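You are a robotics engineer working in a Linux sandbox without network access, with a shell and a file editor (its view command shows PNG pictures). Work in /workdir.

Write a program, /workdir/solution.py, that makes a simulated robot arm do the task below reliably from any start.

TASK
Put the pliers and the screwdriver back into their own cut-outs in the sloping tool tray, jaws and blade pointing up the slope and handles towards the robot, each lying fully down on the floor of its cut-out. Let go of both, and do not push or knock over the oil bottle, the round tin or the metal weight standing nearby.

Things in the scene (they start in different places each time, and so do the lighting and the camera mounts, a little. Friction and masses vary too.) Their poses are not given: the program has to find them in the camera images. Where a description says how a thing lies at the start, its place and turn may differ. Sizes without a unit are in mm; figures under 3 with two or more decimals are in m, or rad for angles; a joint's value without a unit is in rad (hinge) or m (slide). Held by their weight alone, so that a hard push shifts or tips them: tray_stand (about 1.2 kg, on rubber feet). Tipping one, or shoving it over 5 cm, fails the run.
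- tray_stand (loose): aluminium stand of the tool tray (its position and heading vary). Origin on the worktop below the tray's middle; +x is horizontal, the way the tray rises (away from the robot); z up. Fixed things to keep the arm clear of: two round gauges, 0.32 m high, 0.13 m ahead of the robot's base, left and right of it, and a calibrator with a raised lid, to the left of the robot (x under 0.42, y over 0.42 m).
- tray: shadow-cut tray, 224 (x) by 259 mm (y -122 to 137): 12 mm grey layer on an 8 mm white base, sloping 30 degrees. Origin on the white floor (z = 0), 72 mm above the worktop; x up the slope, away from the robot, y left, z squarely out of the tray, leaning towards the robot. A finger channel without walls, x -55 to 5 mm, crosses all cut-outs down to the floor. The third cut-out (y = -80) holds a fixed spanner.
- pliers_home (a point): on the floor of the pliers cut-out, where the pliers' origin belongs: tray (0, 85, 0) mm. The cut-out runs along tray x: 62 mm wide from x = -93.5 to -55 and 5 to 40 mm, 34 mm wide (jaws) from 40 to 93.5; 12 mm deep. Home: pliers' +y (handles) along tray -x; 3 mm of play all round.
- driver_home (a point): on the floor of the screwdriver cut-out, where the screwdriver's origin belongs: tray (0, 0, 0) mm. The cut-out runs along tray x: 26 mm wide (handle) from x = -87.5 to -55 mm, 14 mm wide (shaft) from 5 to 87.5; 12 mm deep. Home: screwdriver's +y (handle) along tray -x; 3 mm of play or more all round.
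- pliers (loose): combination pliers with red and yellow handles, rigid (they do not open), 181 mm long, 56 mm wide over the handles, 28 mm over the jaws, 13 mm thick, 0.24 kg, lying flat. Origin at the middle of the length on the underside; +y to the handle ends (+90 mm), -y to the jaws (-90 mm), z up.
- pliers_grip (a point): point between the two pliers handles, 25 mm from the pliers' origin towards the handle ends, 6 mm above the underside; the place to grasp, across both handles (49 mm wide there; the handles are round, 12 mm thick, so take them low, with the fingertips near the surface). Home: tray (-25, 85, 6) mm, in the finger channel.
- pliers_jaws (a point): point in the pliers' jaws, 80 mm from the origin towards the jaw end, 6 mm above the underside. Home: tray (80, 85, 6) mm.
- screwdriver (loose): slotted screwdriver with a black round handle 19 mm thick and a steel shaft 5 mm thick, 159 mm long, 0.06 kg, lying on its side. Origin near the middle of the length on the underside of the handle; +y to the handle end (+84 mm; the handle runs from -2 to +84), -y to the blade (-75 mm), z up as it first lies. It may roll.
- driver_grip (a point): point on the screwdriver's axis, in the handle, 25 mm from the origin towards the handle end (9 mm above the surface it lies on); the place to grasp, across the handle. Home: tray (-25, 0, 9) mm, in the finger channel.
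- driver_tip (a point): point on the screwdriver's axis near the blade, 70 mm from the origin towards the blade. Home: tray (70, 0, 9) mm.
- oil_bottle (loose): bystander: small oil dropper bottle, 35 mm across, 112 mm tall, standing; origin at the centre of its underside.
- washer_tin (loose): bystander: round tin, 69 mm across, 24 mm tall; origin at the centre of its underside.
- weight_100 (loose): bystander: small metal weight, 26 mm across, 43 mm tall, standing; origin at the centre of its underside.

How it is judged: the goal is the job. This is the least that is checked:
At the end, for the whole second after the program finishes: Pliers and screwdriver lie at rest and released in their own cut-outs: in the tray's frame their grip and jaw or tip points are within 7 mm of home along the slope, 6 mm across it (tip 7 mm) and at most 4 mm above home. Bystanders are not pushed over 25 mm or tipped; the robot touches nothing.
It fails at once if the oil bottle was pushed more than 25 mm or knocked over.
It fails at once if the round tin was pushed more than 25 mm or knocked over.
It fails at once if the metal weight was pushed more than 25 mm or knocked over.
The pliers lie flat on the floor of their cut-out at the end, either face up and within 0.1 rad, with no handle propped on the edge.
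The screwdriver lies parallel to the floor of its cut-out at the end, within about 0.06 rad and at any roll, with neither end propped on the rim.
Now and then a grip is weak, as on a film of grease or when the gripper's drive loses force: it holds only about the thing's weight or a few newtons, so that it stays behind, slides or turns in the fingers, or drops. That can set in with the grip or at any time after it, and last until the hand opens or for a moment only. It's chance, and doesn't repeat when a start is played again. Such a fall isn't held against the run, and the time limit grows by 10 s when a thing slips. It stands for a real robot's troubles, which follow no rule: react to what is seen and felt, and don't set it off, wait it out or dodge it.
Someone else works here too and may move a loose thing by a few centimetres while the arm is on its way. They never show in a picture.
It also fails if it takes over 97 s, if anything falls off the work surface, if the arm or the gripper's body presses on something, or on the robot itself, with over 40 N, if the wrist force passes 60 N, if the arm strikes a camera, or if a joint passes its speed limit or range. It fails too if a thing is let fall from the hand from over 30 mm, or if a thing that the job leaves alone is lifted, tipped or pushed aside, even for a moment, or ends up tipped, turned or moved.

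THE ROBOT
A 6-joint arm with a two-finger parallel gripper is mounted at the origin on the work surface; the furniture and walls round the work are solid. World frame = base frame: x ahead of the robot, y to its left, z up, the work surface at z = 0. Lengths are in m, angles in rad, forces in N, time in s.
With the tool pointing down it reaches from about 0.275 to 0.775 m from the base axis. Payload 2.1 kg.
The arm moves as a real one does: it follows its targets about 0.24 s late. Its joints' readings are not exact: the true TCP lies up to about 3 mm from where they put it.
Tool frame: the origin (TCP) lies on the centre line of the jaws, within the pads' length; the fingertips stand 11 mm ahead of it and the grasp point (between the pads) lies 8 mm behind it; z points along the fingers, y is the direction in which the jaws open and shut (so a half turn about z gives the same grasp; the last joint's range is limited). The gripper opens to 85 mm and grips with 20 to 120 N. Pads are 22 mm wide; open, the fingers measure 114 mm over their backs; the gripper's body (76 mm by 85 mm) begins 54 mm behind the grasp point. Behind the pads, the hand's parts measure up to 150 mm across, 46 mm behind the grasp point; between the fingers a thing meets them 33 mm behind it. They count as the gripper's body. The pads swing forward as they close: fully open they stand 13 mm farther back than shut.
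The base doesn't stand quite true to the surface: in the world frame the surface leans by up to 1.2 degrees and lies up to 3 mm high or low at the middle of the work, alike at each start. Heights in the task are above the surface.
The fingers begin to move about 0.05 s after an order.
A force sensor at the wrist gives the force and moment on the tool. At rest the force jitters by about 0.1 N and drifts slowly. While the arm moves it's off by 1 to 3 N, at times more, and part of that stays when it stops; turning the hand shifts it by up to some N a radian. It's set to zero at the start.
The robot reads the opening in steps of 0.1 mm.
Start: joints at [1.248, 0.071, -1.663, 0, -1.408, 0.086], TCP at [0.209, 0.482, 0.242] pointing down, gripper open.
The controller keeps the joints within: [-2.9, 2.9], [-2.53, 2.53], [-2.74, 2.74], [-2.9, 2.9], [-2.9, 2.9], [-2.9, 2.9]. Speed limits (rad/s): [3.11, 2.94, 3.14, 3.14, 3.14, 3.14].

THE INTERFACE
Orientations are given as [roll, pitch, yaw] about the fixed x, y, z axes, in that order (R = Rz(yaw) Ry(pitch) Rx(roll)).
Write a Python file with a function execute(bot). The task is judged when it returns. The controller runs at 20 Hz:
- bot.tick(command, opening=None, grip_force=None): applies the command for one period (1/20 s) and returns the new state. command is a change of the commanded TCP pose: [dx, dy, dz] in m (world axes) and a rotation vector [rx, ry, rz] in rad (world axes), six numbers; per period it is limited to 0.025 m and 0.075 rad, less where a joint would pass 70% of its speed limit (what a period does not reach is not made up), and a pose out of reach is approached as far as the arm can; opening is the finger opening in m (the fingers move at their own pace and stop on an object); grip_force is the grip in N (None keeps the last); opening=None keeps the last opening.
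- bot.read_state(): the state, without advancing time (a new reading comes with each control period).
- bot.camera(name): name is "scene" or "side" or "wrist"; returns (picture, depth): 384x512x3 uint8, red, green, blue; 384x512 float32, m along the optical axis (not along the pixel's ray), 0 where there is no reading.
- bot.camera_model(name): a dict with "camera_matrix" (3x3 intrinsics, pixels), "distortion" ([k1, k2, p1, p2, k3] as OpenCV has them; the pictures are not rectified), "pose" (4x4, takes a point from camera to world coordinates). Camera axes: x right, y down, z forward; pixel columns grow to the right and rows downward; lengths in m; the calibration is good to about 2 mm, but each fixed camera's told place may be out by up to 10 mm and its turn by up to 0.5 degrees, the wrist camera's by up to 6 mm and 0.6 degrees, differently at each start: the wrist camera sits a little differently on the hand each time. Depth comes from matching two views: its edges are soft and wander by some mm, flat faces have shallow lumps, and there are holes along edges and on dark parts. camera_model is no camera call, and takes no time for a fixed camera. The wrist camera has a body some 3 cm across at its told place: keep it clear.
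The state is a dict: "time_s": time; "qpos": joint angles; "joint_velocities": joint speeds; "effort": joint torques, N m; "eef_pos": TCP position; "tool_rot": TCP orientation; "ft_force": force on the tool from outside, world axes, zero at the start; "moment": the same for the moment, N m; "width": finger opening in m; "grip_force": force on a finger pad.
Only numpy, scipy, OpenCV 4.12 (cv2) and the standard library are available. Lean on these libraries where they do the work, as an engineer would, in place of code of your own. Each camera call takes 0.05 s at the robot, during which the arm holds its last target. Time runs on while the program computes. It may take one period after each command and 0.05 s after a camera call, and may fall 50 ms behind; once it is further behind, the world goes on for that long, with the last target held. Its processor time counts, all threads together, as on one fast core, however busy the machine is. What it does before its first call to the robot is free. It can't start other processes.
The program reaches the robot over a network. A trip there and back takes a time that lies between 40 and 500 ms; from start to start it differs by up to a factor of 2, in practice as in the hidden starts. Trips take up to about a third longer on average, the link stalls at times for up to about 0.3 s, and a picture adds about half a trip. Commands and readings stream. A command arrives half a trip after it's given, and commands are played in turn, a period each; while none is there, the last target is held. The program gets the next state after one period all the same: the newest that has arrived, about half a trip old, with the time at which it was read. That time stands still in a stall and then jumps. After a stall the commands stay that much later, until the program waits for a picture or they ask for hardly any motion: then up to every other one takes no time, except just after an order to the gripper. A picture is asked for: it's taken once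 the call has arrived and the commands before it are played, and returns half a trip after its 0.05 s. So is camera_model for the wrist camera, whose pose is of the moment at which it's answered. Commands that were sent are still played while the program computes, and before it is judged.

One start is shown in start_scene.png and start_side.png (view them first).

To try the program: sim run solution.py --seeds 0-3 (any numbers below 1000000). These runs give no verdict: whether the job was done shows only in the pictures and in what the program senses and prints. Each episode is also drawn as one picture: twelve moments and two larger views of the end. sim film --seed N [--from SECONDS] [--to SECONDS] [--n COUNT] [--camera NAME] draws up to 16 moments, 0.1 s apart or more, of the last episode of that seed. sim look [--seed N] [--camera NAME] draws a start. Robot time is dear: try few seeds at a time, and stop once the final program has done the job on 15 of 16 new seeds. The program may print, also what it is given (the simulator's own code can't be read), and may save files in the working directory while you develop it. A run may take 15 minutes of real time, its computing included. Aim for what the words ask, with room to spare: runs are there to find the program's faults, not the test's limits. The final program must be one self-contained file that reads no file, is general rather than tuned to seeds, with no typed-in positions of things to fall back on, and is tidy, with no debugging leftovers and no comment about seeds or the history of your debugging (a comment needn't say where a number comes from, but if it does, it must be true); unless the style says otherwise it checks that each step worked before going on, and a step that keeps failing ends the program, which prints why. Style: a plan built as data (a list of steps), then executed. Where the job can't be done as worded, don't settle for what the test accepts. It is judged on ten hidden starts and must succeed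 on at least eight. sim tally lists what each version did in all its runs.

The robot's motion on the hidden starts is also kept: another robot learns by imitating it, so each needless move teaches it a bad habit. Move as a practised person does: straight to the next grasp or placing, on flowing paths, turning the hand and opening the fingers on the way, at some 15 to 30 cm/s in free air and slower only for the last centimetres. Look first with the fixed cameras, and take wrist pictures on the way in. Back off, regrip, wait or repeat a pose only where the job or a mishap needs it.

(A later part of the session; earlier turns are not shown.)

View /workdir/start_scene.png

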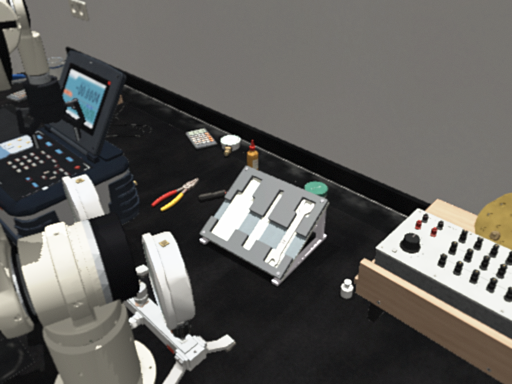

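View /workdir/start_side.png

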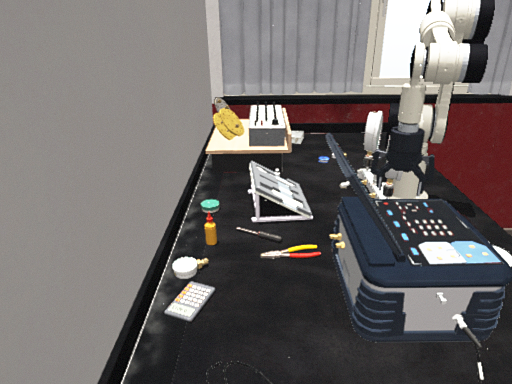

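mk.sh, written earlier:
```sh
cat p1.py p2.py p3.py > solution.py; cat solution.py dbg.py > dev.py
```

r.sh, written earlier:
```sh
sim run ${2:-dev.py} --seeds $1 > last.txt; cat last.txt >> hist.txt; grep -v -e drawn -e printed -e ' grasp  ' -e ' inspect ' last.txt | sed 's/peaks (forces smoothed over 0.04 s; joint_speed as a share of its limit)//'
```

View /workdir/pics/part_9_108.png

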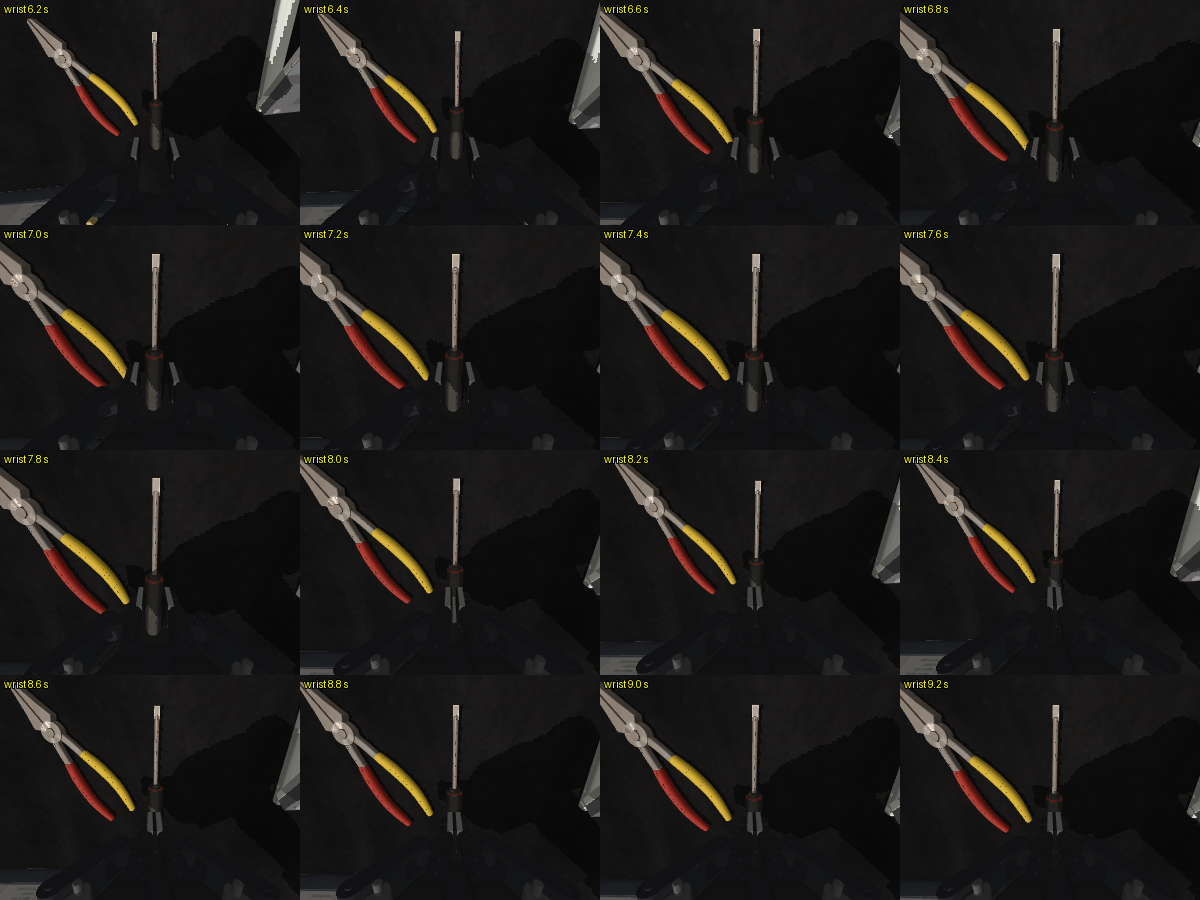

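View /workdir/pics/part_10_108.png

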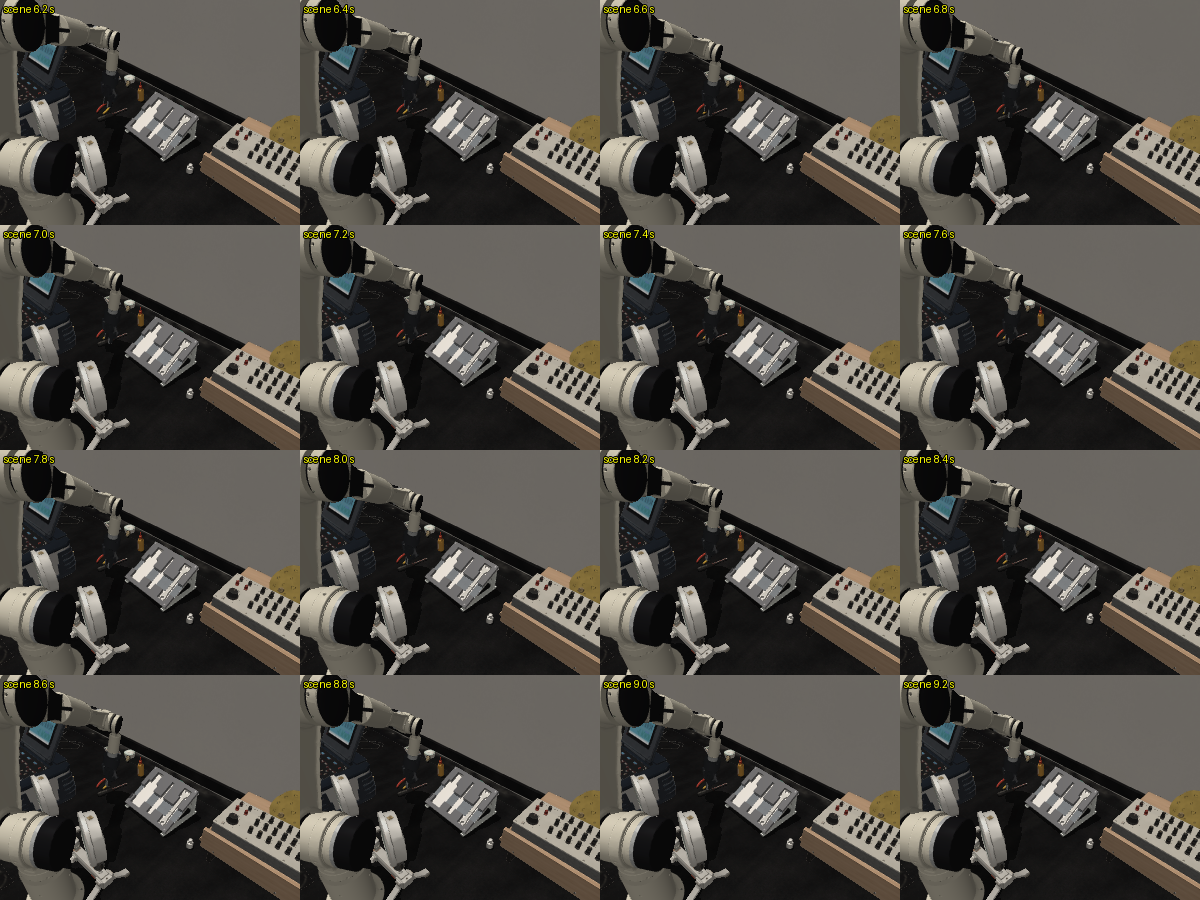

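```bash
cd /workdir && python3 - <<'E'
import re
s=open('p3.py').read()
def rep(a,b):
    global s
    assert s.count(a)==1,a
    s=s.replace(a,b)
rep('''MOST_FAILURES = 4
''','''SHUT_WIDTH = 1.5 * MM    # nothing is between the fingers
MOST_FAILURES = 4
''')
rep('''        start, weak_since = self.arm.target[:3], None
''','''        start, weak_since = self.arm.target[:3], None
        least_width = max(0.65 * self.arm.state["width"], SHUT_WIDTH)
''')
rep('''if state["width"] < 0.65 * self.grip.width:''','''if state["width"] < least_width:''')
rep('''    def guard(self, remedy,''','''    def grip_for_laying(self, tool, force):
        """Keep the fingers from shutting above a round tool, and coming down on it, if it should drop."""
        self.arm.set_gripper(self.arm.state["width"] - 1 * MM if tool.round else 0.0, force)

    def guard(self, remedy,''')
rep('''        self.lying[tool] = self.home(tool)
        self.go_down(''','''        self.lying[tool] = self.home(tool)
        self.grip_for_laying(tool, tool.force)
        self.go_down(''')
rep('''        watch = self.guard("doubt", holding=True)
        self.way_out = self.way_out if''','''        watch = self.guard("doubt", holding=True)
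        self.arm.set_gripper(0.0, tool.force)
        self.way_out = self.way_out if''')
rep('if self.arm.opening == 0:','if self.arm.gripping:')
a=s.index('    def lower(self, tool):');b=s.index('    def put_down(')
s=s[:a]+'''    def lower(self, tool):
        """After a slip: if anything is still between the fingers, bring it down to what lies beneath.

        It may yet drop at any moment, so the fingertips stop at the height of a lying tool's top.
        """
        self.arm.arrive(2 * MM)
        self.arm.rest_fingers()
        if self.arm.state["width"] < SHUT_WIDTH:
            return
        path = self.arm.target - np.outer(np.arange(0, 0.25, 2 * MM), np.r_[UP, 0, 0, 0])
        hands, ground = frames_of(path), self.ground_blocks()
        blocks = self.standing_blocks() + ground + self.tool_blocks(but=tool)
        room = clearances(hands, hand_balls(self.grip.width), blocks).min(axis=1)
        height = np.min([block_distance(block, apply_each(hands, pad_corners(0))) for block in ground], axis=(0, 2))
        last = np.argmax((room < min(room[0], 6 * MM)) | (height < tool.shape.top))
        if height[last] > tool.shape.top + 4 * MM:
            raise Mishap("there is no room to lower it here", "askew")
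        self.way_out = WAY_OUT * UP
        self.arm.set_gripper(0.0, LIGHT_FORCE)
        self.arm.follow(path[[0, last]], 0.06, creep=15 * MM, watch=self.guard("lost", holding=True))
        self.arm.arrive(2 * MM)

'''+s[b:]
rep('''        self.arm.set_gripper(0.0, force=20.0)
        self.arm.follow(np.array([self.arm.target, *map(target_of, arc)]), 0.07, creep=15 * MM,
                        watch=self.guard("lost", bump=PRESS_FORCE))''','''        self.grip_for_laying(tool, LIGHT_FORCE)
        self.arm.follow(np.array([self.arm.target, *map(target_of, arc)]), 0.07, creep=15 * MM,
                        watch=self.guard("lost", holding=True, bump=PRESS_FORCE))''')
rep('''SHUT_WIDTH = 1.5''','''LIGHT_FORCE = 20.0       # on a pad; lets a tool turn as it touches down
SHUT_WIDTH = 1.5''')
open('p3.py','w').write(s)
s=open('p2.py').read()
rep('''        self.opening = self.state["width"]
''','''        self.opening, self.gripping = self.state["width"], False
''')
rep('''        self.opening, self.order = opening, {"opening": opening, "grip_force": force}
''','''        """Order an opening; with a force, the order is to grip."""
        self.opening, self.gripping = opening, force is not None
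        self.order = {"opening": opening, "grip_force": force}
''')
open('p2.py','w').write(s)
E
sh mk.sh; awk 'length>120' solution.py; cat injA.py
cat > injD.py <<'E'

# test only: report a weak grip early in each tool's first lift, so that `lower` runs with the tool in hand
_guard=Job.guard;_done=set()
def guard(job,remedy,holding=False,firmly=False,bump=BUMP_FORCE):
    w=_guard(job,remedy,holding,firmly,bump);n=[0];key=job.grip.width if job.grip else None
    def watch():
        w();n[0]+=1
        if firmly and key not in _done and n[0]==9:
            _done.add(key);raise Mishap("INJECTED weak","slipped")
    return watch
Job.guard=guard
E
cat solution.py injD.py dbg.py > devD.py; sh r.sh 108 devD.py
```

```text

_seat=Job.seat;_done=set()
def seat(job,tool):
    if tool in _done: return _seat(job,tool)
    _done.add(tool);r=np.random.default_rng(int(job.tray[0,3]*1e5)+len(_done))
    off=pose(r.uniform(-.02,.02),r.choice([-1,1])*r.uniform(.006,.03),.016,yaw=r.uniform(-.25,.25));print('   INJECT',_f(off))
    job.lying[tool]=job.home(tool);job.go_down(job.home(tool)@off@inv(job.held),job.tray[:3,2],3,None)
Job.seat=seat;STOW=tuple(seat if a is _seat else a for a in STOW);REMEDIES={k:tuple(seat if a is _seat else a for a in v) for k,v in REMEDIES.items()}
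seed 108: ran (42.53 s, 1.18 s of it while the program computed)
  : {'wrist_N': 14.33, 'joint_speed': 0.36}; upsets: ['pliers was moved 27 mm at 4.2 s']
    log 30
        0.0 survey    tray [548.5  24.1  -3.7] pliers [555.9 405.9  25. ] screwdriver [498.9 298.  -15. ] bottle [0.698 0.296] mount [ 85.4   4.  134.8]
        1.6 approach scr at [494.6 298.4  -3.7 -11.5   0.5  -0.7] grip [-23.3  16.1  13.9   6.2] 0.028 | F 3 room 21(1)
        7.1 close    scr w 17.5 g 35 | F 8 room 68(1)
        7.5 carry    scr moved [0.  1.  0.1 0.  0.  6. ] tray [548.5  24.1  72.   -3.7 -30.    0. ] w 17.5 g 35 | F 4 room 69(1)
    8.0 s, carry, screwdriver: INJECTED weak
        8.0 lower    scr  | F 13 room 64(1)
       10.3 find     scr at [497.5 292.4  -3.2 -10.9   0.5  -0.8] grip [-23.3  16.1  13.9   6.2] 0.028 | F 2 room 64(1)
       12.7 approach scr at [497.  292.6  -3.6 -10.9   0.5  -0.8] grip [-23.9  15.5   9.9   6.1] 0.04 | F 1 room 37(1)
       15.6 close    scr w 17.5 g 36 | F 11 room 55(1)
       16.1 carry    scr moved [-0.1  0.8  0.1 -0.1 -0.1  6. ] tray [552.8  24.2  71.6  -4.2 -29.4  -0.3] w 17.5 g 34 | F 13 room 49(1)
       19.2 seat     scr  | F 1 room 136(2)
       20.4 let_go   scr  | F 1 room 136(2)
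            home? scr [-5.3 -1.  -0.4  0.1 -0.3 -0. ] True
       22.0 approach pli at [537.6 385.6  -5.3  21.4   0.8  -0.4] grip [-37.4  10.8  18.    0. ] 0.07 | F 2 room 36(1)
       26.6 close    pli w 51.9 g 50 | F 14 room 27(1)
       27.1 carry    pli moved [ 0.  0. -0.  0.  0.  0.] tray [551.6  24.5  71.9  -4.1 -29.3  -0.4] w 51.9 g 50 | F 4 room 27(1)
    27.6 s, carry, pliers: INJECTED weak
       27.6 lower    pli  | F 15 room 23(1)
       29.9 find     pli at [539.8 380.4  -4.5  20.9   0.7  -0.5] grip [-37.4  10.8  18.    0. ] 0.07 | F 3 room 26(1)
       32.1 approach pli at [539.6 380.4  -5.4  20.8   0.8  -0.5] grip [-37.4  10.8  18.    0. ] 0.07 | F 0 room 34(1)
       34.5 close    pli w 52.0 g 49 | F 16 room 30(1)
       35.0 carry    pli moved [-1.  -0.1 -1.3  0.1  1.7 -0.5] tray [551.7  24.1  71.2  -4.1 -29.5  -0.4] w 51.6 g 52 | F 21 room 26(1)
       38.1 seat     pli  | F 1 room 136(2)
       39.3 let_go   pli  | F 3 room 136(2)
            home? pli [-4.8 -0.1 -0.5 -0.   0.2 -0.2] True
            home? scr [-5.2 -0.7 -0.5  0.4 -0.3  0. ] True
    Both tools lie in their cut-outs.
1 run
```

```bash
cd /workdir && python3 tr.py 30 7.9 11.2 | awk 'NR%2'; echo; python3 tr.py 30 19.1 20.9
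```

```text
7.91 [0.1 0.1 8.2] [472.1 302.7  12.6] [ 1.1 -0.8 10.9] [0.15 0.2  0.  ] 17.5 35 
7.99 [-0.4 -4.   6.4] [472.1 302.7  12.6] [ 1.1 -0.8 10.7] [0.15 0.17 0.02] 17.5 35 
8.11 [0. 0. 0.] [471.7 302.6  13.6] [ 0.4 -0.7 -1.8] [-0.13 -0.2   0.01] 17.4 34 
8.2 [0. 0. 0.] [470.7 302.3  18.3] [ 1.  -0.3 -1.6] [-0.13 -0.2   0.03] 17.4 34 
8.3 [0. 0. 0.] [471.2 302.4  29.6] [ 0.4 -1.  -1.6] [-0.12 -0.2   0.02] 17.4 34 
8.4 [0. 0. 0.] [472.5 302.2  43.9] [ 0.6 -0.7 -1.3] [-0.11 -0.2  -0.  ] 17.4 34 
8.5 [0. 0. 0.] [473.4 300.9  55.7] [ 0.8 -0.8  0.3] [-0.12 -0.2  -0.  ] 17.4 34 
8.61 [0. 0. 0.] [472.9 299.3  60.9] [ 0.5 -0.7 -0.3] [-0.13 -0.17  0.01] 17.4 34 
8.68 [0. 0. 0.] [472.3 298.5  61.7] [ 0.3 -0.6 -1.1] [-0.12 -0.2   0.01] 17.4 34 
8.79 [0. 0. 0.] [471.9 297.9  61.9] [ 0.5 -0.8 -1. ] [-0.13 -0.18  0.  ] 17.4 34 
8.9 [0. 0. 0.] [471.8 297.7  62.3] [ 0.4 -0.7 -0.9] [-0.12 -0.18 -0.01] 17.4 34 
9.0 [ 0.   0.  -0.8] [471.8 297.6  62.6] [ 0.5 -0.7 -0.9] [-0.11 -0.19 -0.  ] 17.4 34 {'opening': 0.0, 'grip_force': 20.0}
9.09 [ 0.   0.  -2.9] [471.9 297.6  62.9] [ 0.3 -0.6 -0.9] [-0.13 -0.18  0.01] 17.4 34 
9.18 [ 0.   0.  -2.9] [471.9 297.6  63. ] [ 0.5 -0.6 -0.9] [-0.11 -0.19  0.  ] 17.4 34 
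9.3 [ 0.   0.  -2.9] [471.9 297.6  63.1] [ 0.5 -0.7 -0.9] [-0.13 -0.19  0.  ] 17.4 34 
9.41 [ 0.   0.  -1.9] [471.9 297.6  63. ] [ 0.4 -0.6 -0.9] [-0.11 -0.18  0.  ] 17.4 34 
9.51 [ 0.   0.  -1.9] [472.1 297.7  62.2] [ 0.4 -0.7 -0.3] [-0.12 -0.18  0.01] 17.4 34 
9.57 [ 0.   0.  -1.9] [472.3 297.7  60.3] [ 0.6 -0.7 -0.5] [-0.11 -0.18 -0.  ] 17.4 34 
9.7 [ 0.   0.  -1.9] [472.1 297.4  53.4] [ 0.5  0.2 -0.9] [-0.12 -0.19  0.02] 17.4 34 
9.8 [0. 0. 0.] [471.8 297.4  48. ] [ 0.5 -1.2 -0.6] [-0.12 -0.18  0.01] 17.4 34 
9.89 [0. 0. 0.] [471.7 297.4  43.9] [ 0.3 -0.7 -1.3] [-0.12 -0.2   0.01] 17.4 34 
10.0 [0. 0. 0.] [471.9 297.5  40.7] [ 0.4 -0.4 -1.1] [-0.12 -0.19  0.02] 17.4 34 
10.08 [0. 0. 0.] [472.  297.6  38.2] [ 0.4 -0.8 -1.1] [-0.12 -0.19 -0.  ] 17.4 34 
10.18 [0. 0. 0.] [472.  297.7  34.7] [ 0.3 -0.5 -1.3] [-0.12 -0.2   0.  ] 17.4 34 
10.3 [0. 0. 0.] [471.8 297.5  31.3] [ 0.2 -0.4 -1. ] [-0.13 -0.2   0.01] 17.4 34 
10.41 [0. 0. 0.] [471.8 297.6  30. ] [ 0.4 -0.7 -0.6] [-0.12 -0.19  0.01] 17.4 34 {'opening': 0.04, 'grip_force': None}
10.49 [0. 0. 0.] [471.9 297.6  29.7] [ 0.6 -0.8 -0.8] [-0.1  -0.19  0.01] 17.4 34 
10.6 [0. 0. 0.] [472.  297.7  29.5] [ 0.5 -0.8 -0.7] [-0.13 -0.17  0.02] 17.4 34 
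10.7 [0. 0. 0.] [472.  297.7  29.4] [ 0.5 -0.8 -0.8] [-0.13 -0.18  0.01] 17.4 34 
10.79 [0. 0. 0.] [472.  297.7  29.3] [ 0.5 -0.8  0. ] [-0.1  -0.15  0.01] 25.8 0 
10.91 [0. 0. 0.] [472.  297.7  29.3] [ 0.4 -0.7 -0.1] [-0.09 -0.15  0.01] 39.9 0 
11.0 [0.  0.  2.3] [472.  297.7  29.2] [ 0.5 -0.8 -0. ] [-0.11 -0.16  0.01] 40.0 0 
11.11 [0.  0.  5.5] [471.9 297.7  29.2] [ 0.5 -0.7 -0.1] [-0.1  -0.15 -0.  ] 40.0 0 

19.35 [ 0.5  0.  -0.6] [495.2  27.7 117. ] [ 0.5 -0.6 -0.5] [-0.01  0.25 -0.01] 17.5 34 {'opening': 0.016472, 'grip_force': 35.0}
19.41 [ 1.6  0.1 -1.6] [495.2  27.7 117. ] [ 0.5 -0.5 -0.5] [ 0.01  0.26 -0.  ] 17.5 34 
19.44 [ 2.6  0.2 -2.8] [495.2  27.6 117. ] [ 0.5 -0.5 -0.5] [-0.01  0.26  0.01] 17.5 34 
19.51 [ 3.5  0.2 -4.1] [495.2  27.6 117. ] [ 0.4 -0.6 -0.5] [-0.01  0.27 -0.01] 17.5 34 
19.53 [ 4.1 -0.  -5.7] [495.2  27.6 117. ] [ 0.5 -0.6 -0.5] [-0.    0.26 -0.01] 17.5 34 
19.61 [ 3.8 -0.3 -6.7] [495.2  27.6 117. ] [ 0.5 -0.5 -0.5] [ 0.01  0.26 -0.  ] 17.5 34 
19.65 [ 3.1 -0.3 -5.5] [495.2  27.6 117. ] [ 0.5 -0.6 -0.3] [0.01 0.27 0.01] 17.5 34 
19.7 [ 2.3 -0.2 -4.1] [495.2  27.6 117. ] [ 0.4 -0.6 -0.5] [-0.    0.26 -0.01] 17.5 34 
19.76 [ 1.5 -0.1 -2.7] [495.3  27.6 116.9] [ 0.3 -0.6 -0.4] [-0.01  0.26 -0.01] 17.5 34 
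19.81 [ 1.  -0.1 -1.7] [495.7  27.6 116.4] [ 0.1 -0.7 -0.1] [-0.01  0.27 -0.  ] 17.5 34 
19.86 [ 0.9 -0.1 -1.7] [496.8  27.7 115.7] [-0.1 -0.7  0.3] [-0.01  0.27 -0.  ] 17.5 34 
19.9 [ 0.9 -0.1 -1.7] [498.4  27.8 114.5] [ 0.1 -1.2  0.7] [0.01 0.27 0.  ] 17.5 34 
19.95 [ 0.9 -0.1 -1.7] [500.9  28.  112.1] [ 0.2 -0.7  0.4] [-0.    0.26 -0.01] 17.5 34 
20.0 [ 0.9 -0.1 -1.6] [503.8  28.1 108.4] [ 0.8 -1.3 -0.4] [0.01 0.23 0.01] 17.5 34 
20.05 [ 0.4 -0.  -0.7] [506.5  28.1 103.6] [ 1.4 -0.4 -0.2] [0.01 0.25 0.  ] 17.5 34 
20.11 [0. 0. 0.] [509.4  27.8  97.6] [ 1.1 -1.3 -1. ] [0.02 0.26 0.01] 17.5 34 
20.16 [0. 0. 0.] [511.6  27.6  92.8] [ 0.3 -1.1 -0.5] [ 0.01  0.24 -0.02] 17.5 34 
20.2 [0. 0. 0.] [513.2  27.4  89.4] [ 0.5 -1.  -1.3] [-0.01  0.25 -0.  ] 17.5 34 
20.26 [0. 0. 0.] [515.3  27.2  85.7] [-0.  -0.8 -0.9] [-0.01  0.25 -0.  ] 17.5 34 
20.3 [0. 0. 0.] [516.6  27.1  83.7] [ 0.6 -0.8 -0.9] [ 0.01  0.24 -0.  ] 17.5 34 
20.36 [0. 0. 0.] [518.4  27.   81.5] [ 0.5 -0.5 -0.9] [0.   0.25 0.  ] 17.5 34 
20.41 [0. 0. 0.] [519.8  27.   79.9] [ 1.  -0.6 -0.7] [0.   0.22 0.  ] 17.5 34 
20.45 [0. 0. 0.] [520.7  27.   78.6] [ 0.9 -0.6 -0.8] [-0.02  0.23 -0.02] 17.5 34 {'opening': 0.033, 'grip_force': None}
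20.51 [0. 0. 0.] [521.6  26.9  77.1] [ 0.6 -0.5 -0.4] [0.01 0.24 0.02] 17.5 34 
20.56 [0. 0. 0.] [522.1  26.9  76.1] [ 0.6 -0.7 -0.5] [-0.    0.24 -0.01] 17.5 34 
20.61 [-0.4  0.   0.7] [522.4  26.8  75.5] [ 0.3 -0.7 -0.5] [ 0.    0.26 -0.01] 17.5 34 
20.65 [-1.1  0.1  2. ] [522.7  26.8  75.3] [ 0.4 -0.7 -0.5] [0.02 0.24 0.  ] 17.5 34 
20.7 [-1.9  0.2  3.4] [522.9  26.9  75.1] [ 0.5 -0.6 -0.3] [ 0.    0.24 -0.  ] 17.5 34 
20.74 [-2.7  0.2  4.8] [523.1  26.9  75. ] [ 0.6 -0.5 -0.3] [-0.    0.24  0.01] 17.5 34 
20.8 [-3.4  0.3  6.1] [523.2  26.9  74.9] [ 0.5 -0.4  0.2] [-0.    0.22 -0.  ] 23.3 0 
20.85 [-4.2  0.4  7.5] [523.3  26.9  74.8] [ 0.5 -0.6  0.4] [0.02 0.2  0.01] 30.7 0
```

```bash
cd /workdir && python3 tr.py 30 28.4 30.6 | awk 'NR%3==0 || /opening/'
```

```text
28.52 [0. 0. 0.] [504.8 367.5  53. ] [ 0.2 -0.3 -3. ] [ 0.11 -0.3   0.01] 51.6 53 
28.57 [ 0.   0.  -0.8] [504.8 367.5  53.1] [ 0.3 -0.4 -3.1] [ 0.11 -0.29  0.01] 51.6 53 {'opening': 0.0, 'grip_force': 20.0}
28.68 [ 0.   0.  -2.9] [504.9 367.5  53.3] [ 0.2 -0.3 -3.1] [ 0.13 -0.29  0.01] 51.6 53 
28.82 [ 0.   0.  -2.9] [504.9 367.5  53.4] [ 0.4 -0.4 -2.8] [ 0.11 -0.31 -0.01] 51.6 53 
28.97 [ 0.   0.  -1.9] [504.9 367.5  53.5] [ 0.3 -0.4 -3. ] [ 0.1  -0.3   0.01] 51.6 53 
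29.12 [ 0.   0.  -1.9] [505.7 368.   51.6] [ 0.3 -0.  -2.5] [ 0.12 -0.29 -0.  ] 51.6 53 
29.27 [ 0.   0.  -1.9] [505.4 367.8  44.3] [ 0.2 -0.2 -3.2] [ 0.11 -0.3   0.01] 51.6 53 
29.43 [0. 0. 0.] [504.9 367.5  35.8] [ 0.1 -0.9 -2.7] [ 0.11 -0.31  0.01] 51.6 53 
29.57 [0. 0. 0.] [505.  367.5  29.6] [ 0.4 -0.5 -2.4] [ 0.1  -0.28  0.  ] 51.6 53 
29.73 [0. 0. 0.] [505.  367.5  23.9] [ 0.5 -0.5 -2.9] [ 0.12 -0.29  0.01] 51.6 53 
29.87 [0. 0. 0.] [504.9 367.4  20.8] [ 0.4 -0.2 -2.9] [ 0.1  -0.29 -0.01] 51.6 53 
29.91 [0. 0. 0.] [504.9 367.5  20.5] [ 0.4 -0.4 -3. ] [ 0.11 -0.3   0.01] 51.6 53 {'opening': 0.07, 'grip_force': None}
30.02 [0. 0. 0.] [505.  367.5  20.1] [ 0.2 -0.5 -2.8] [ 0.11 -0.3   0.01] 51.6 53 
30.17 [0. 0. 0.] [505.  367.6  19.8] [ 0.3 -0.5 -2.9] [ 0.1  -0.28  0.01] 51.6 53 
30.32 [0. 0. 0.] [505.  367.5  19.7] [ 0.3 -0.4  0.1] [ 0.08 -0.22  0.  ] 63.5 0 
30.48 [0.  0.  2.3] [505.  367.5  19.7] [ 0.3 -0.3 -0.1] [ 0.08 -0.2   0.02] 70.0 0
```

```bash
cd /workdir && python3 - <<'E'
s=open('p3.py').read()
def rep(a,b):
    global s
    assert s.count(a)==1,a
    s=s.replace(a,b)
rep('''LIGHT_FORCE = 20.0       # on a pad; lets a tool turn as it touches down
''','')
rep('''    def grip_for_laying(self, tool, force):
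        """Keep the fingers from shutting above a round tool, and coming down on it, if it should drop."""
        self.arm.set_gripper(self.arm.state["width"] - 1 * MM if tool.round else 0.0, force)
''','''    def limit_closing(self, tool):
        """Keep the fingers from shutting above a round tool, and coming down on it, if it should drop."""
        if tool.round:
            self.arm.set_gripper(self.arm.state["width"] - 1 * MM, tool.force)
''')
rep('self.grip_for_laying(tool, tool.force)','self.limit_closing(tool)')
rep('self.grip_for_laying(tool, LIGHT_FORCE)','self.limit_closing(tool)')
rep('''        self.arm.set_gripper(0.0, LIGHT_FORCE)
''','')
rep('''12 * MM, GRIPS[tool][0].opening))''','''12 * MM, self.grip.opening))''')
rep('MOST_FAILURES = 4','MOST_FAILURES = 5')
open('p3.py','w').write(s)
E
sh mk.sh; awk 'length>120' solution.py; python3 -m pyflakes solution.py 2>&1 | head; python3 -c "import solution"; md5sum solution.py; sed -n '/def limit_closing/,/# ---- steps$/p;/def seat/,/def let_go/p;/def look_again/,/^FETCH/p' solution.py
```

```text
1daf3dee6d70c55b4b6db56952f4e0f2  solution.py
    def limit_closing(self, tool):
        """Keep the fingers from shutting above a round tool, and coming down on it, if it should drop."""
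        if tool.round:
            self.arm.set_gripper(self.arm.state["width"] - 1 * MM, tool.force)

    def guard(self, remedy, holding=False, firmly=False, bump=BUMP_FORCE):
        """A watch for bumps, for the slip of a tool that is held, and for a weak grip if it should be firm.

        Over the tray a weak grip is put up with, as the cut-out is then the nearest place to lay the tool.
        """
        start, weak_since = self.arm.target[:3], None
        least_width = max(0.65 * self.arm.state["width"], SHUT_WIDTH)

        def watch():
            nonlocal weak_since
            state = self.arm.state
            pressing = holding and norm(state["eef_pos"] - start) < 5 * MM
            if norm(self.arm.force - self.free_force) > (SQUEEZE_FORCE if pressing else bump):
                self.arm.yield_to_contact()
                raise Mishap("the hand bumped into something", remedy)
            if not holding:
                return
            if state["width"] < least_width:
                raise Mishap("it slipped in the fingers", "slipped")
            weak = firmly and state["grip_force"] < WEAK_FORCE
            weak_since = (weak_since or state["time_s"]) if weak else None
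            over_tray = abs(apply(inv(self.tray), self.arm.target[:3])[1]) < 0.18
            if weak and state["time_s"] - weak_since > 0.12 and not over_tray:
                raise Mishap("the grip has gone weak", "slipped")
        return watch

    # ---- steps
    def seat(self, tool):
        """Lower the tool into its cut-out, a little towards the wall that it will rest against."""
        gap = max(SEAT_GAP, 1.8 * MM - lowest_pad(inv(self.held), self.grip.width))
        self.lying[tool] = self.home(tool)
        self.limit_closing(tool)
        self.go_down(self.home(tool) @ pose(x=-1 * MM, z=gap) @ inv(self.held), self.tray[:3, 2], 3,
                     self.guard("doubt", holding=True, bump=PRESS_FORCE))

    def let_go(self, tool):
    def look_again(self, tool):
        """After a surprise with the tool in hand: rise, and measure it and the tray afresh."""
        watch = self.guard("doubt", holding=True)
        self.arm.set_gripper(0.0, tool.force)
        self.way_out = self.way_out if self.way_out.any() else WAY_OUT * UP
        self.back_out(watch)
        view, _ = self.look(watch=watch)
        watch()
        self.measure_held(tool, view)

    def find(self, tool):
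        """Look for a tool that fell or was moved: from here, from higher up, then round the tray."""
        if self.arm.gripping:
            self.arm.open(max(self.arm.state["width"] + 12 * MM, self.grip.opening))
        self.back_out()
        if self.spot(tool):
            return
        for x, y, _ in (self.arm.target[:3], *apply(self.tray, [(-0.12, 0.06, 0), (0, 0.32, 0), (0.12, 0, 0)])):
            by_lid = y > 0.25
            lookout = pose(max(x, 0.48 if by_lid else 0.36), y, 0.21, pitch=8 * DEG if by_lid else 0)
            self.travel(lookout, watch=self.guard("lost"))
            if self.spot(tool):
                return
        raise Mishap("it is nowhere to be seen", "stop")

    def lower(self, tool):
        """After a slip: if anything is still between the fingers, bring it down to what lies beneath.

        It may yet drop at any moment, so the fingertips stop at the height of a lying tool's top.
        """
        self.arm.arrive(2 * MM)
        self.arm.rest_fingers()
        if self.arm.state["width"] < SHUT_WIDTH:
            return
        path = self.arm.target - np.outer(np.arange(0, 0.25, 2 * MM), np.r_[UP, 0, 0, 0])
        hands, ground = frames_of(path), self.ground_blocks()
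        blocks = self.standing_blocks() + ground + self.tool_blocks(but=tool)
        room = clearances(hands, hand_balls(self.grip.width), blocks).min(axis=1)
        height = np.min([block_distance(block, apply_each(hands, pad_corners(0))) for block in ground], axis=(0, 2))
        last = np.argmax((room < min(room[0], 6 * MM)) | (height < tool.shape.top))
        if height[last] > tool.shape.top + 4 * MM:
            raise Mishap("there is no room to lower it here", "askew")
        self.way_out = WAY_OUT * UP
        self.arm.follow(path[[0, last]], 0.06, creep=15 * MM, watch=self.guard("lost", holding=True))
        self.arm.arrive(2 * MM)

    def put_down(self, tool):
        """Lay the tool on the worktop; if it has turned in the fingers, its low end first."""
        grip_x, _, _, _, held_lean, _ = vector_of(inv(self.held))
        lean = np.clip(held_lean, 4 * DEG, 32 * DEG)
        in_tool = about_axis(tool, grip_x, pitch=lean - held_lean) @ inv(self.held)
        in_tool = shifted(in_tool, max(SEAT_GAP, MM - lowest_pad(in_tool, self.grip.width)) * UP)
        spot = self.roomy_spot(tool, in_tool)
        low_end = np.sign(lean - held_lean) * tool.tip_x
        arc = [spot @ about_axis(tool, low_end, pitch=droop) @ about_axis(tool, grip_x, pitch=-droop) @ in_tool
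               for droop in np.linspace(lean - held_lean, 0, 15)]
        self.way_out = WAY_OUT * UP
        self.travel(shifted(arc[0], 0.012 * UP), 0.04 * UP, tool, self.guard("slipped", holding=True))
        self.lying[tool], self.way_out = spot, WAY_OUT * UP
        self.limit_closing(tool)
        self.arm.follow(np.array([self.arm.target, *map(target_of, arc)]), 0.07, creep=15 * MM,
                        watch=self.guard("lost", holding=True, bump=PRESS_FORCE))
        self.arm.wait(4)


FETCH = (Job.approach, Job.grasp, Job.close)
```

```bash
cd /workdir && echo "=== v2" >> final.txt && sim run solution.py --seeds 200-203 | tee -a final.txt | grep -v drawn | sed 's/(forces smoothed.*limit)//'
```

```text
seed 200: ran (22.93 s, 0.65 s of it while the program computed)
  peaks : {'wrist_N': 15.52, 'joint_speed': 0.3}
  printed:
    Both tools lie in their cut-outs.
seed 201: ran (23.14 s, 0.68 s of it while the program computed)
  peaks : {'wrist_N': 9.05, 'joint_speed': 0.35}
  printed:
    Both tools lie in their cut-outs.
seed 202: ran (24.23 s, 0.68 s of it while the program computed)
  peaks : {'wrist_N': 14.25, 'joint_speed': 0.4}
  printed:
    Both tools lie in their cut-outs.
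seed 203: ran (23.82 s, 0.86 s of it while the program computed)
  peaks : {'wrist_N': 14.13, 'joint_speed': 0.28}; upsets: ['pliers was moved 23 mm at 3.9 s']
  printed:
    Both tools lie in their cut-outs.
4 run
```

```bash
cd /workdir && sim run solution.py --seeds 204-207 | tee -a final.txt | grep -v drawn | sed 's/(forces smoothed.*limit)//'
```

```text
seed 204: ran (25.62 s, 0.75 s of it while the program computed)
  peaks : {'wrist_N': 13.43, 'joint_speed': 0.36}
  printed:
    Both tools lie in their cut-outs.
seed 205: ran (23.88 s, 0.5 s of it while the program computed)
  peaks : {'wrist_N': 8.57, 'joint_speed': 0.34}; upsets: ['pliers was moved 21 mm at 3.5 s']
  printed:
    Both tools lie in their cut-outs.
seed 206: ran (25.72 s, 0.74 s of it while the program computed)
  peaks : {'wrist_N': 10.04, 'joint_speed': 0.32}; upsets: ['pliers was moved 22 mm at 4.1 s']
  printed:
    Both tools lie in their cut-outs.
seed 207: ran (25.12 s, 0.83 s of it while the program computed)
  peaks : {'wrist_N': 10.94, 'joint_speed': 0.33}; upsets: ['pliers was moved 16 mm at 3.8 s']
  printed:
    Both tools lie in their cut-outs.
4 run
```

```bash
cd /workdir && sim run solution.py --seeds 208-211 | tee -a final.txt | grep -v drawn | sed 's/(forces smoothed.*limit)//'
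```

```text
seed 208: ran (25.37 s, 0.8 s of it while the program computed)
  peaks : {'wrist_N': 12.87, 'joint_speed': 0.35}
  printed:
    Both tools lie in their cut-outs.
seed 209: ran (24.12 s, 0.64 s of it while the program computed)
  peaks : {'wrist_N': 12.81, 'joint_speed': 0.34}
  printed:
    Both tools lie in their cut-outs.
seed 210: ran (23.07 s, 0.84 s of it while the program computed)
  peaks : {'wrist_N': 14.09, 'joint_speed': 0.34}; upsets: ['pliers was moved 23 mm at 3.8 s']
  printed:
    Both tools lie in their cut-outs.
seed 211: ran (38.38 s, 0.83 s of it while the program computed)
  peaks : {'wrist_N': 23.85, 'joint_speed': 0.28}; upsets: ['pliers was moved 22 mm at 4.1 s']
  printed:
    8.0 s, carry, pliers: it slipped in the fingers
    14.6 s, carry, pliers: it slipped in the fingers
    Both tools lie in their cut-outs.
4 run
```

```bash
cd /workdir && sim run solution.py --seeds 212-215 | tee -a final.txt | grep -v drawn | sed 's/(forces smoothed.*limit)//'; python3 - <<'E'
import re,cv2,numpy as np
t=open('final.txt').read().split('=== v2')[1]
P=re.findall(r'seed (\d+) drawn, picture: (\S+)',t)
def sheet(x0,name):
    T=[]
    for s,p in P:
        im=cv2.imread(p)[675:,x0:x0+600];im=cv2.resize(im,(400,300),interpolation=cv2.INTER_AREA)
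        cv2.putText(im,s,(340,290),0,.8,(0,255,255),2);T.append(im)
    cv2.imwrite(name,np.vstack([np.hstack(T[i:i+4]) for i in range(0,16,4)]))
sheet(0,'pics/ends_wrist.png');sheet(600,'pics/ends_side.png');print(len(P))
E
```

```text
seed 212: ran (25.51 s, 0.78 s of it while the program computed)
  peaks : {'wrist_N': 11.91, 'joint_speed': 0.32}
  printed:
    Both tools lie in their cut-outs.
seed 213: ran (22.45 s, 0.72 s of it while the program computed)
  peaks : {'wrist_N': 16.68, 'joint_speed': 0.3}
  printed:
    Both tools lie in their cut-outs.
seed 214: ran (24.23 s, 0.78 s of it while the program computed)
  peaks : {'wrist_N': 13.57, 'joint_speed': 0.34}; upsets: ['pliers was moved 24 mm at 3.8 s']
  printed:
    Both tools lie in their cut-outs.
seed 215: ran (23.12 s, 0.62 s of it while the program computed)
  peaks : {'wrist_N': 16.68, 'joint_speed': 0.27}; upsets: ['pliers was moved 25 mm at 3.2 s']
  printed:
    Both tools lie in their cut-outs.
4 run
16
```

View /workdir/pics/ends_wrist.png

View /workdir/pics/ends_side.png

```bash
cd /workdir && sim tally; md5sum solution.py; grep -n -i -E "seed|debug|open\(.*\.(pkl|txt)|pickle|print\(" solution.py; sim film --seed 211 --from 7 --to 17.5 --n 16 --camera wrist
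```

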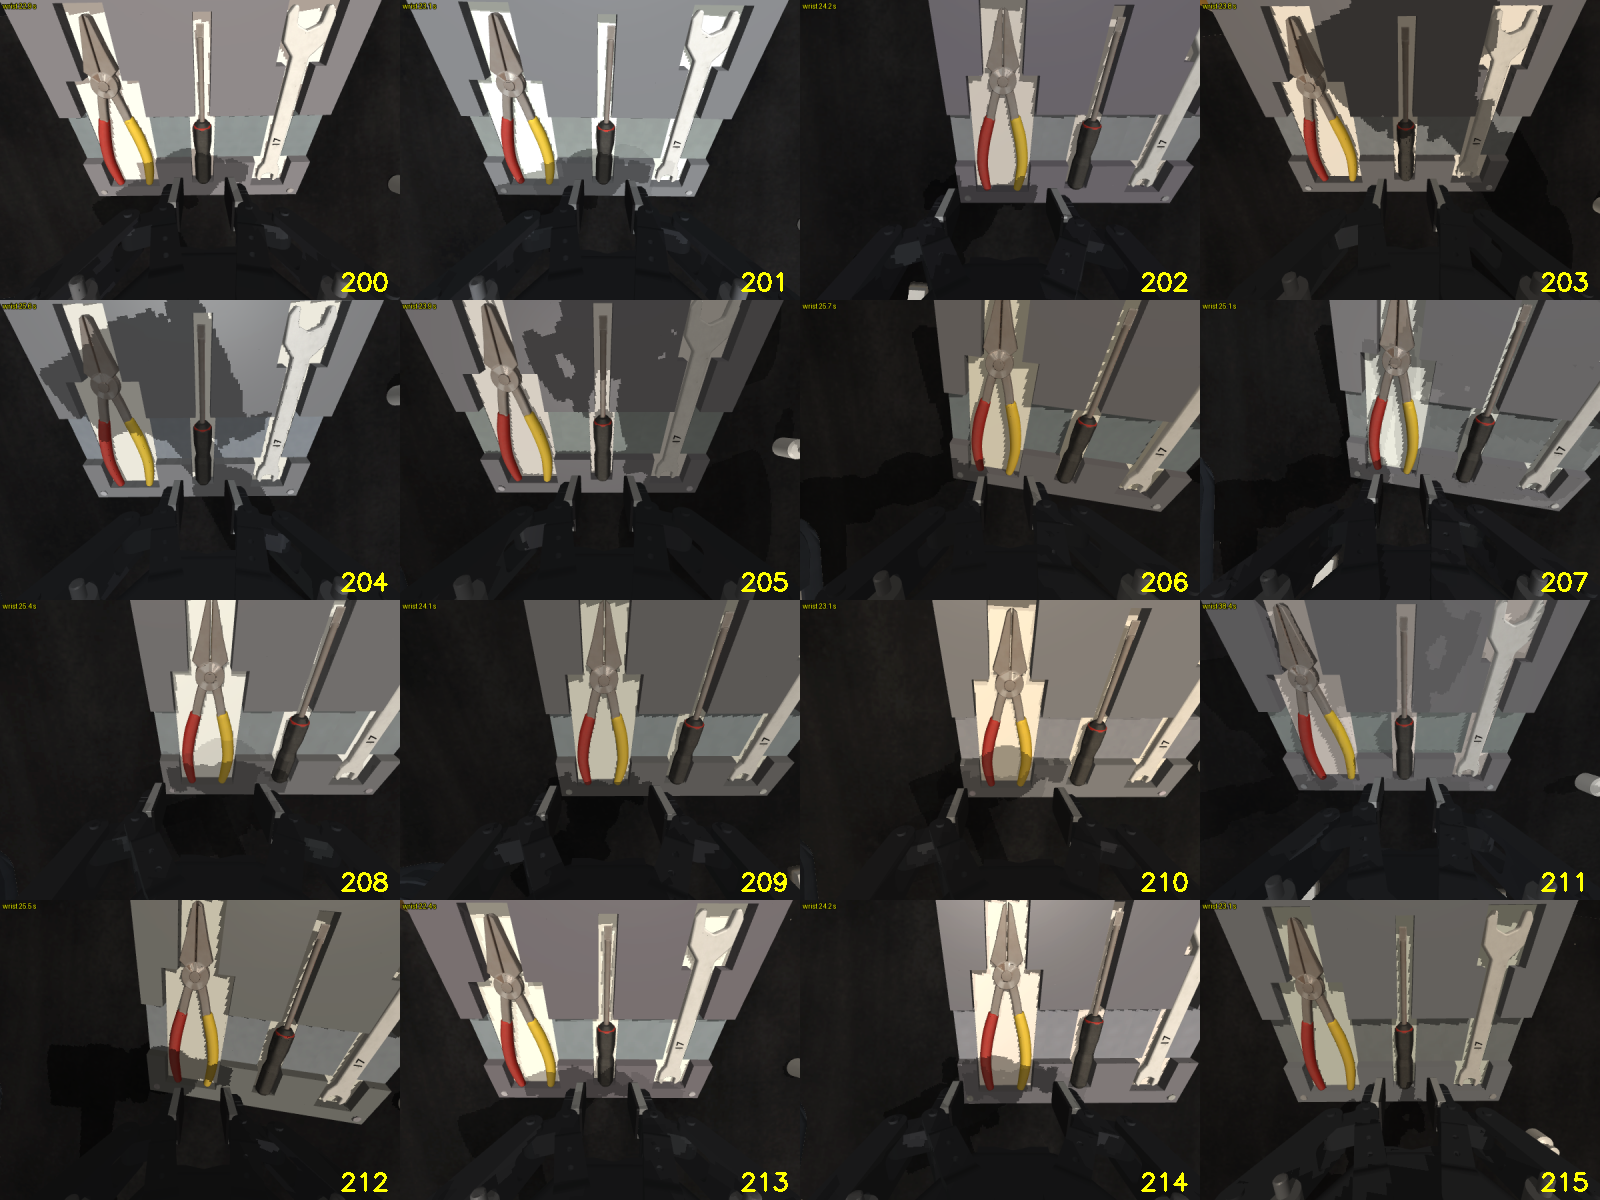

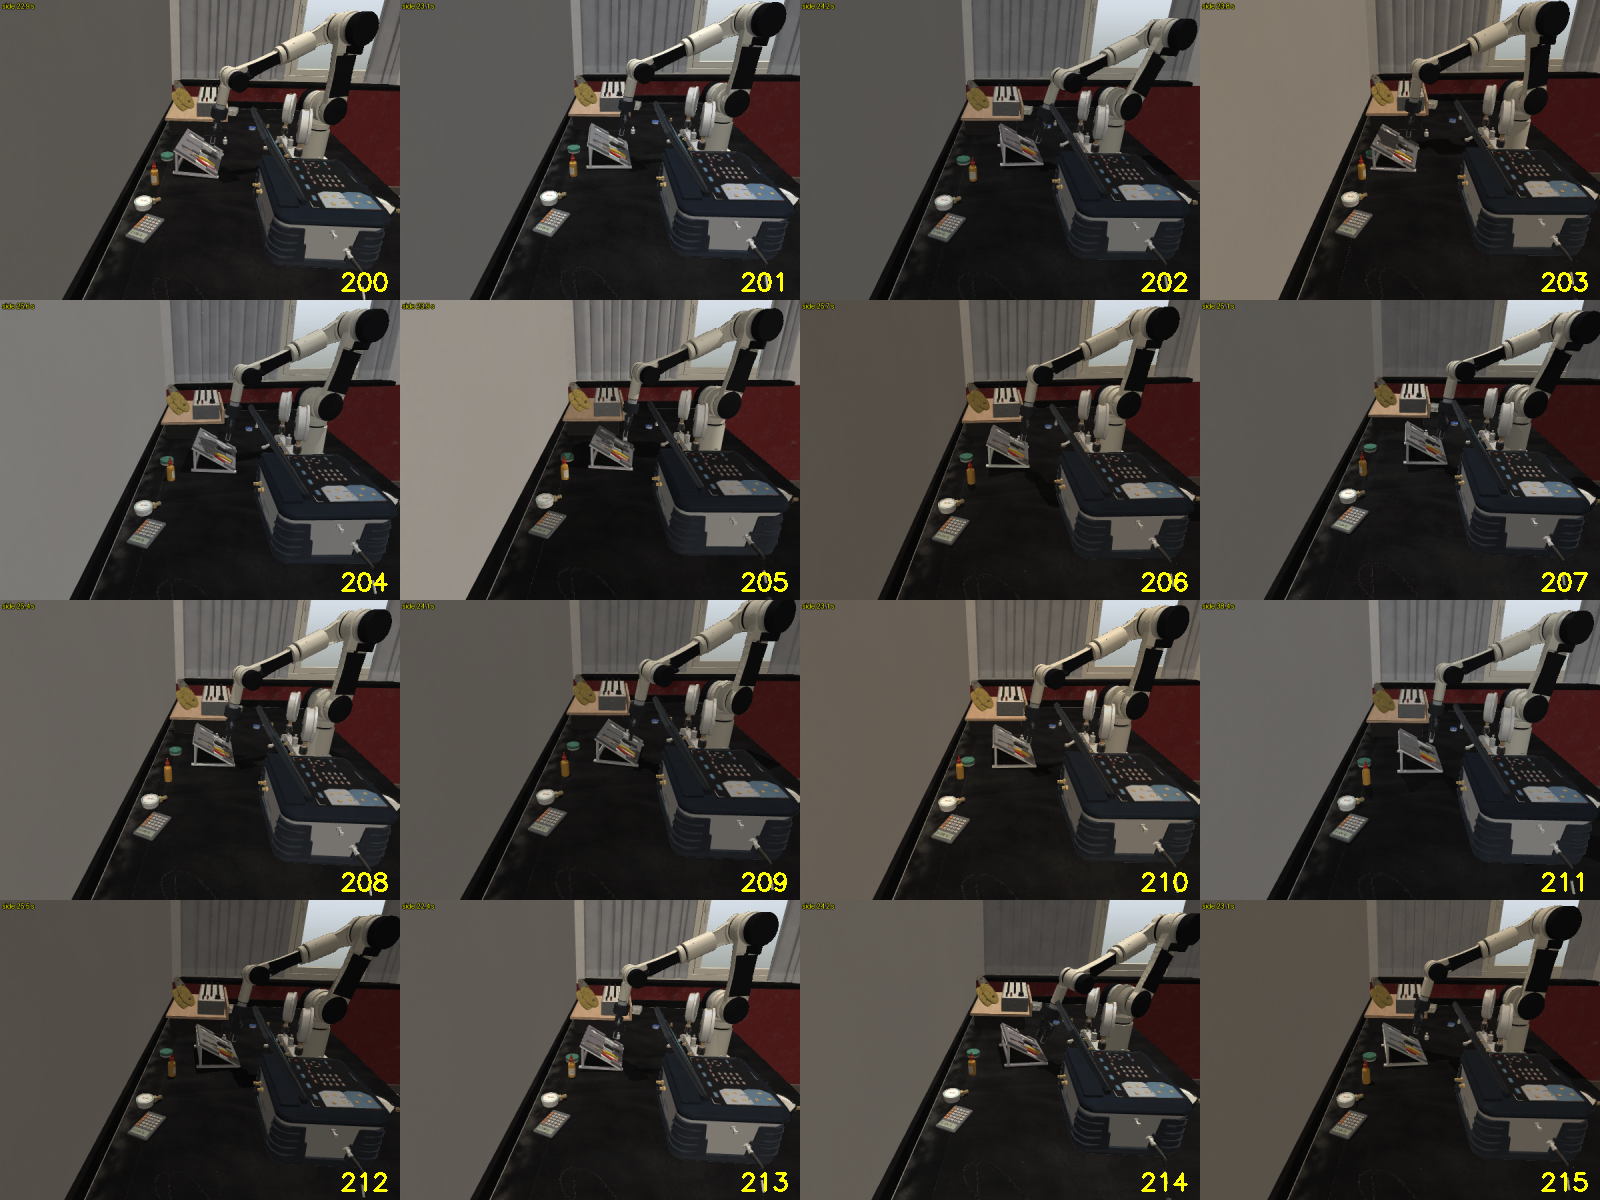

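```text
versions 1-9: 26 runs
version 10, devA.py: 3 runs, on seeds 12-14; peak wrist force 19 N, highest fall 8 mm, largest shift of a thing to be left alone 0 mm
version 11, devB.py: 1 runs, on seeds 6; peak wrist force 4 N, highest fall 0 mm, largest shift of a thing to be left alone 0 mm
version 12, devC.py: 2 runs, on seeds 15-16; peak wrist force 18 N, highest fall 15 mm, largest shift of a thing to be left alone 0 mm
version 13, devC.py: 2 runs, on seeds 15-16; peak wrist force 16 N, highest fall 2 mm, largest shift of a thing to be left alone 0 mm
version 14, devB.py: 1 runs, on seeds 14; peak wrist force 18 N, highest fall 1 mm, largest shift of a thing to be left alone 0 mm
version 15, devA.py: 2 runs, on seeds 17-18; peak wrist force 19 N, highest fall 6 mm, largest shift of a thing to be left alone 0 mm
version 16, dev.py: 2 runs, on seeds 19-20; peak wrist force 14 N, highest fall 1 mm, largest shift of a thing to be left alone 0 mm
version 17, dev.py: 1 runs, on seeds 19; peak wrist force 10 N, highest fall 1 mm, largest shift of a thing to be left alone 0 mm
version 18, devA.py: 1 runs, on seeds 18; peak wrist force 20 N, highest fall 5 mm, largest shift of a thing to be left alone 0 mm
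version 19, solution.py: 12 runs, on seeds 100-111; peak wrist force 61 N, highest fall 1 mm, largest shift of a thing to be left alone 0 mm
version 20, devD.py: 1 runs, on seeds 108; peak wrist force 14 N, highest fall 10 mm, largest shift of a thing to be left alone 0 mm
version 21, solution.py as it stands: 16 runs, on seeds 200-215; peak wrist force 24 N, highest fall 1 mm, largest shift of a thing to be left alone 0 mm
1daf3dee6d70c55b4b6db56952f4e0f2  solution.py
1296:            print(f"{job.arm.state['time_s']:.1f} s, {step.action.__name__}"
1299:                print(f"Giving up: {mishap}.")
1312:        print("Both tools lie in their cut-outs.")
picture: /workdir/pics/part_11_211.png
```

View /workdir/pics/part_11_211.png

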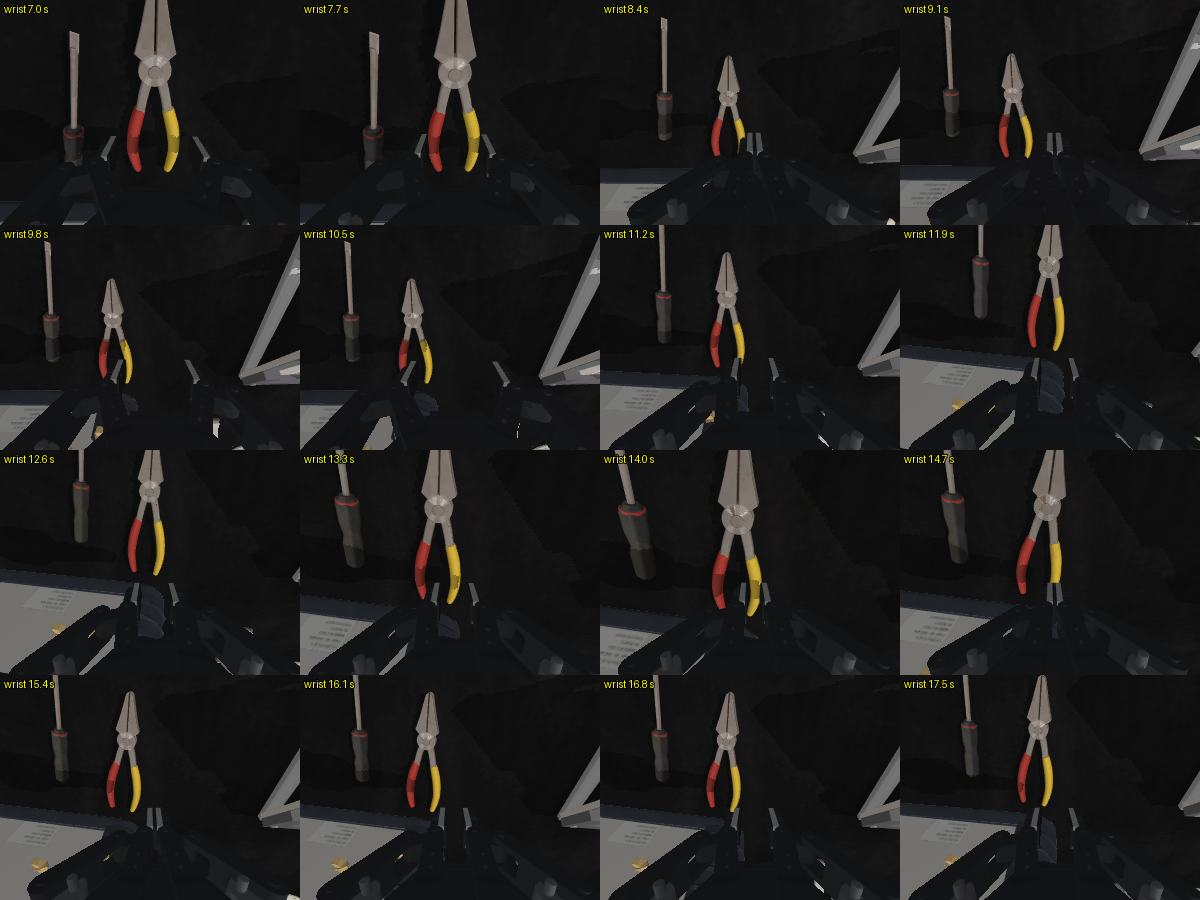

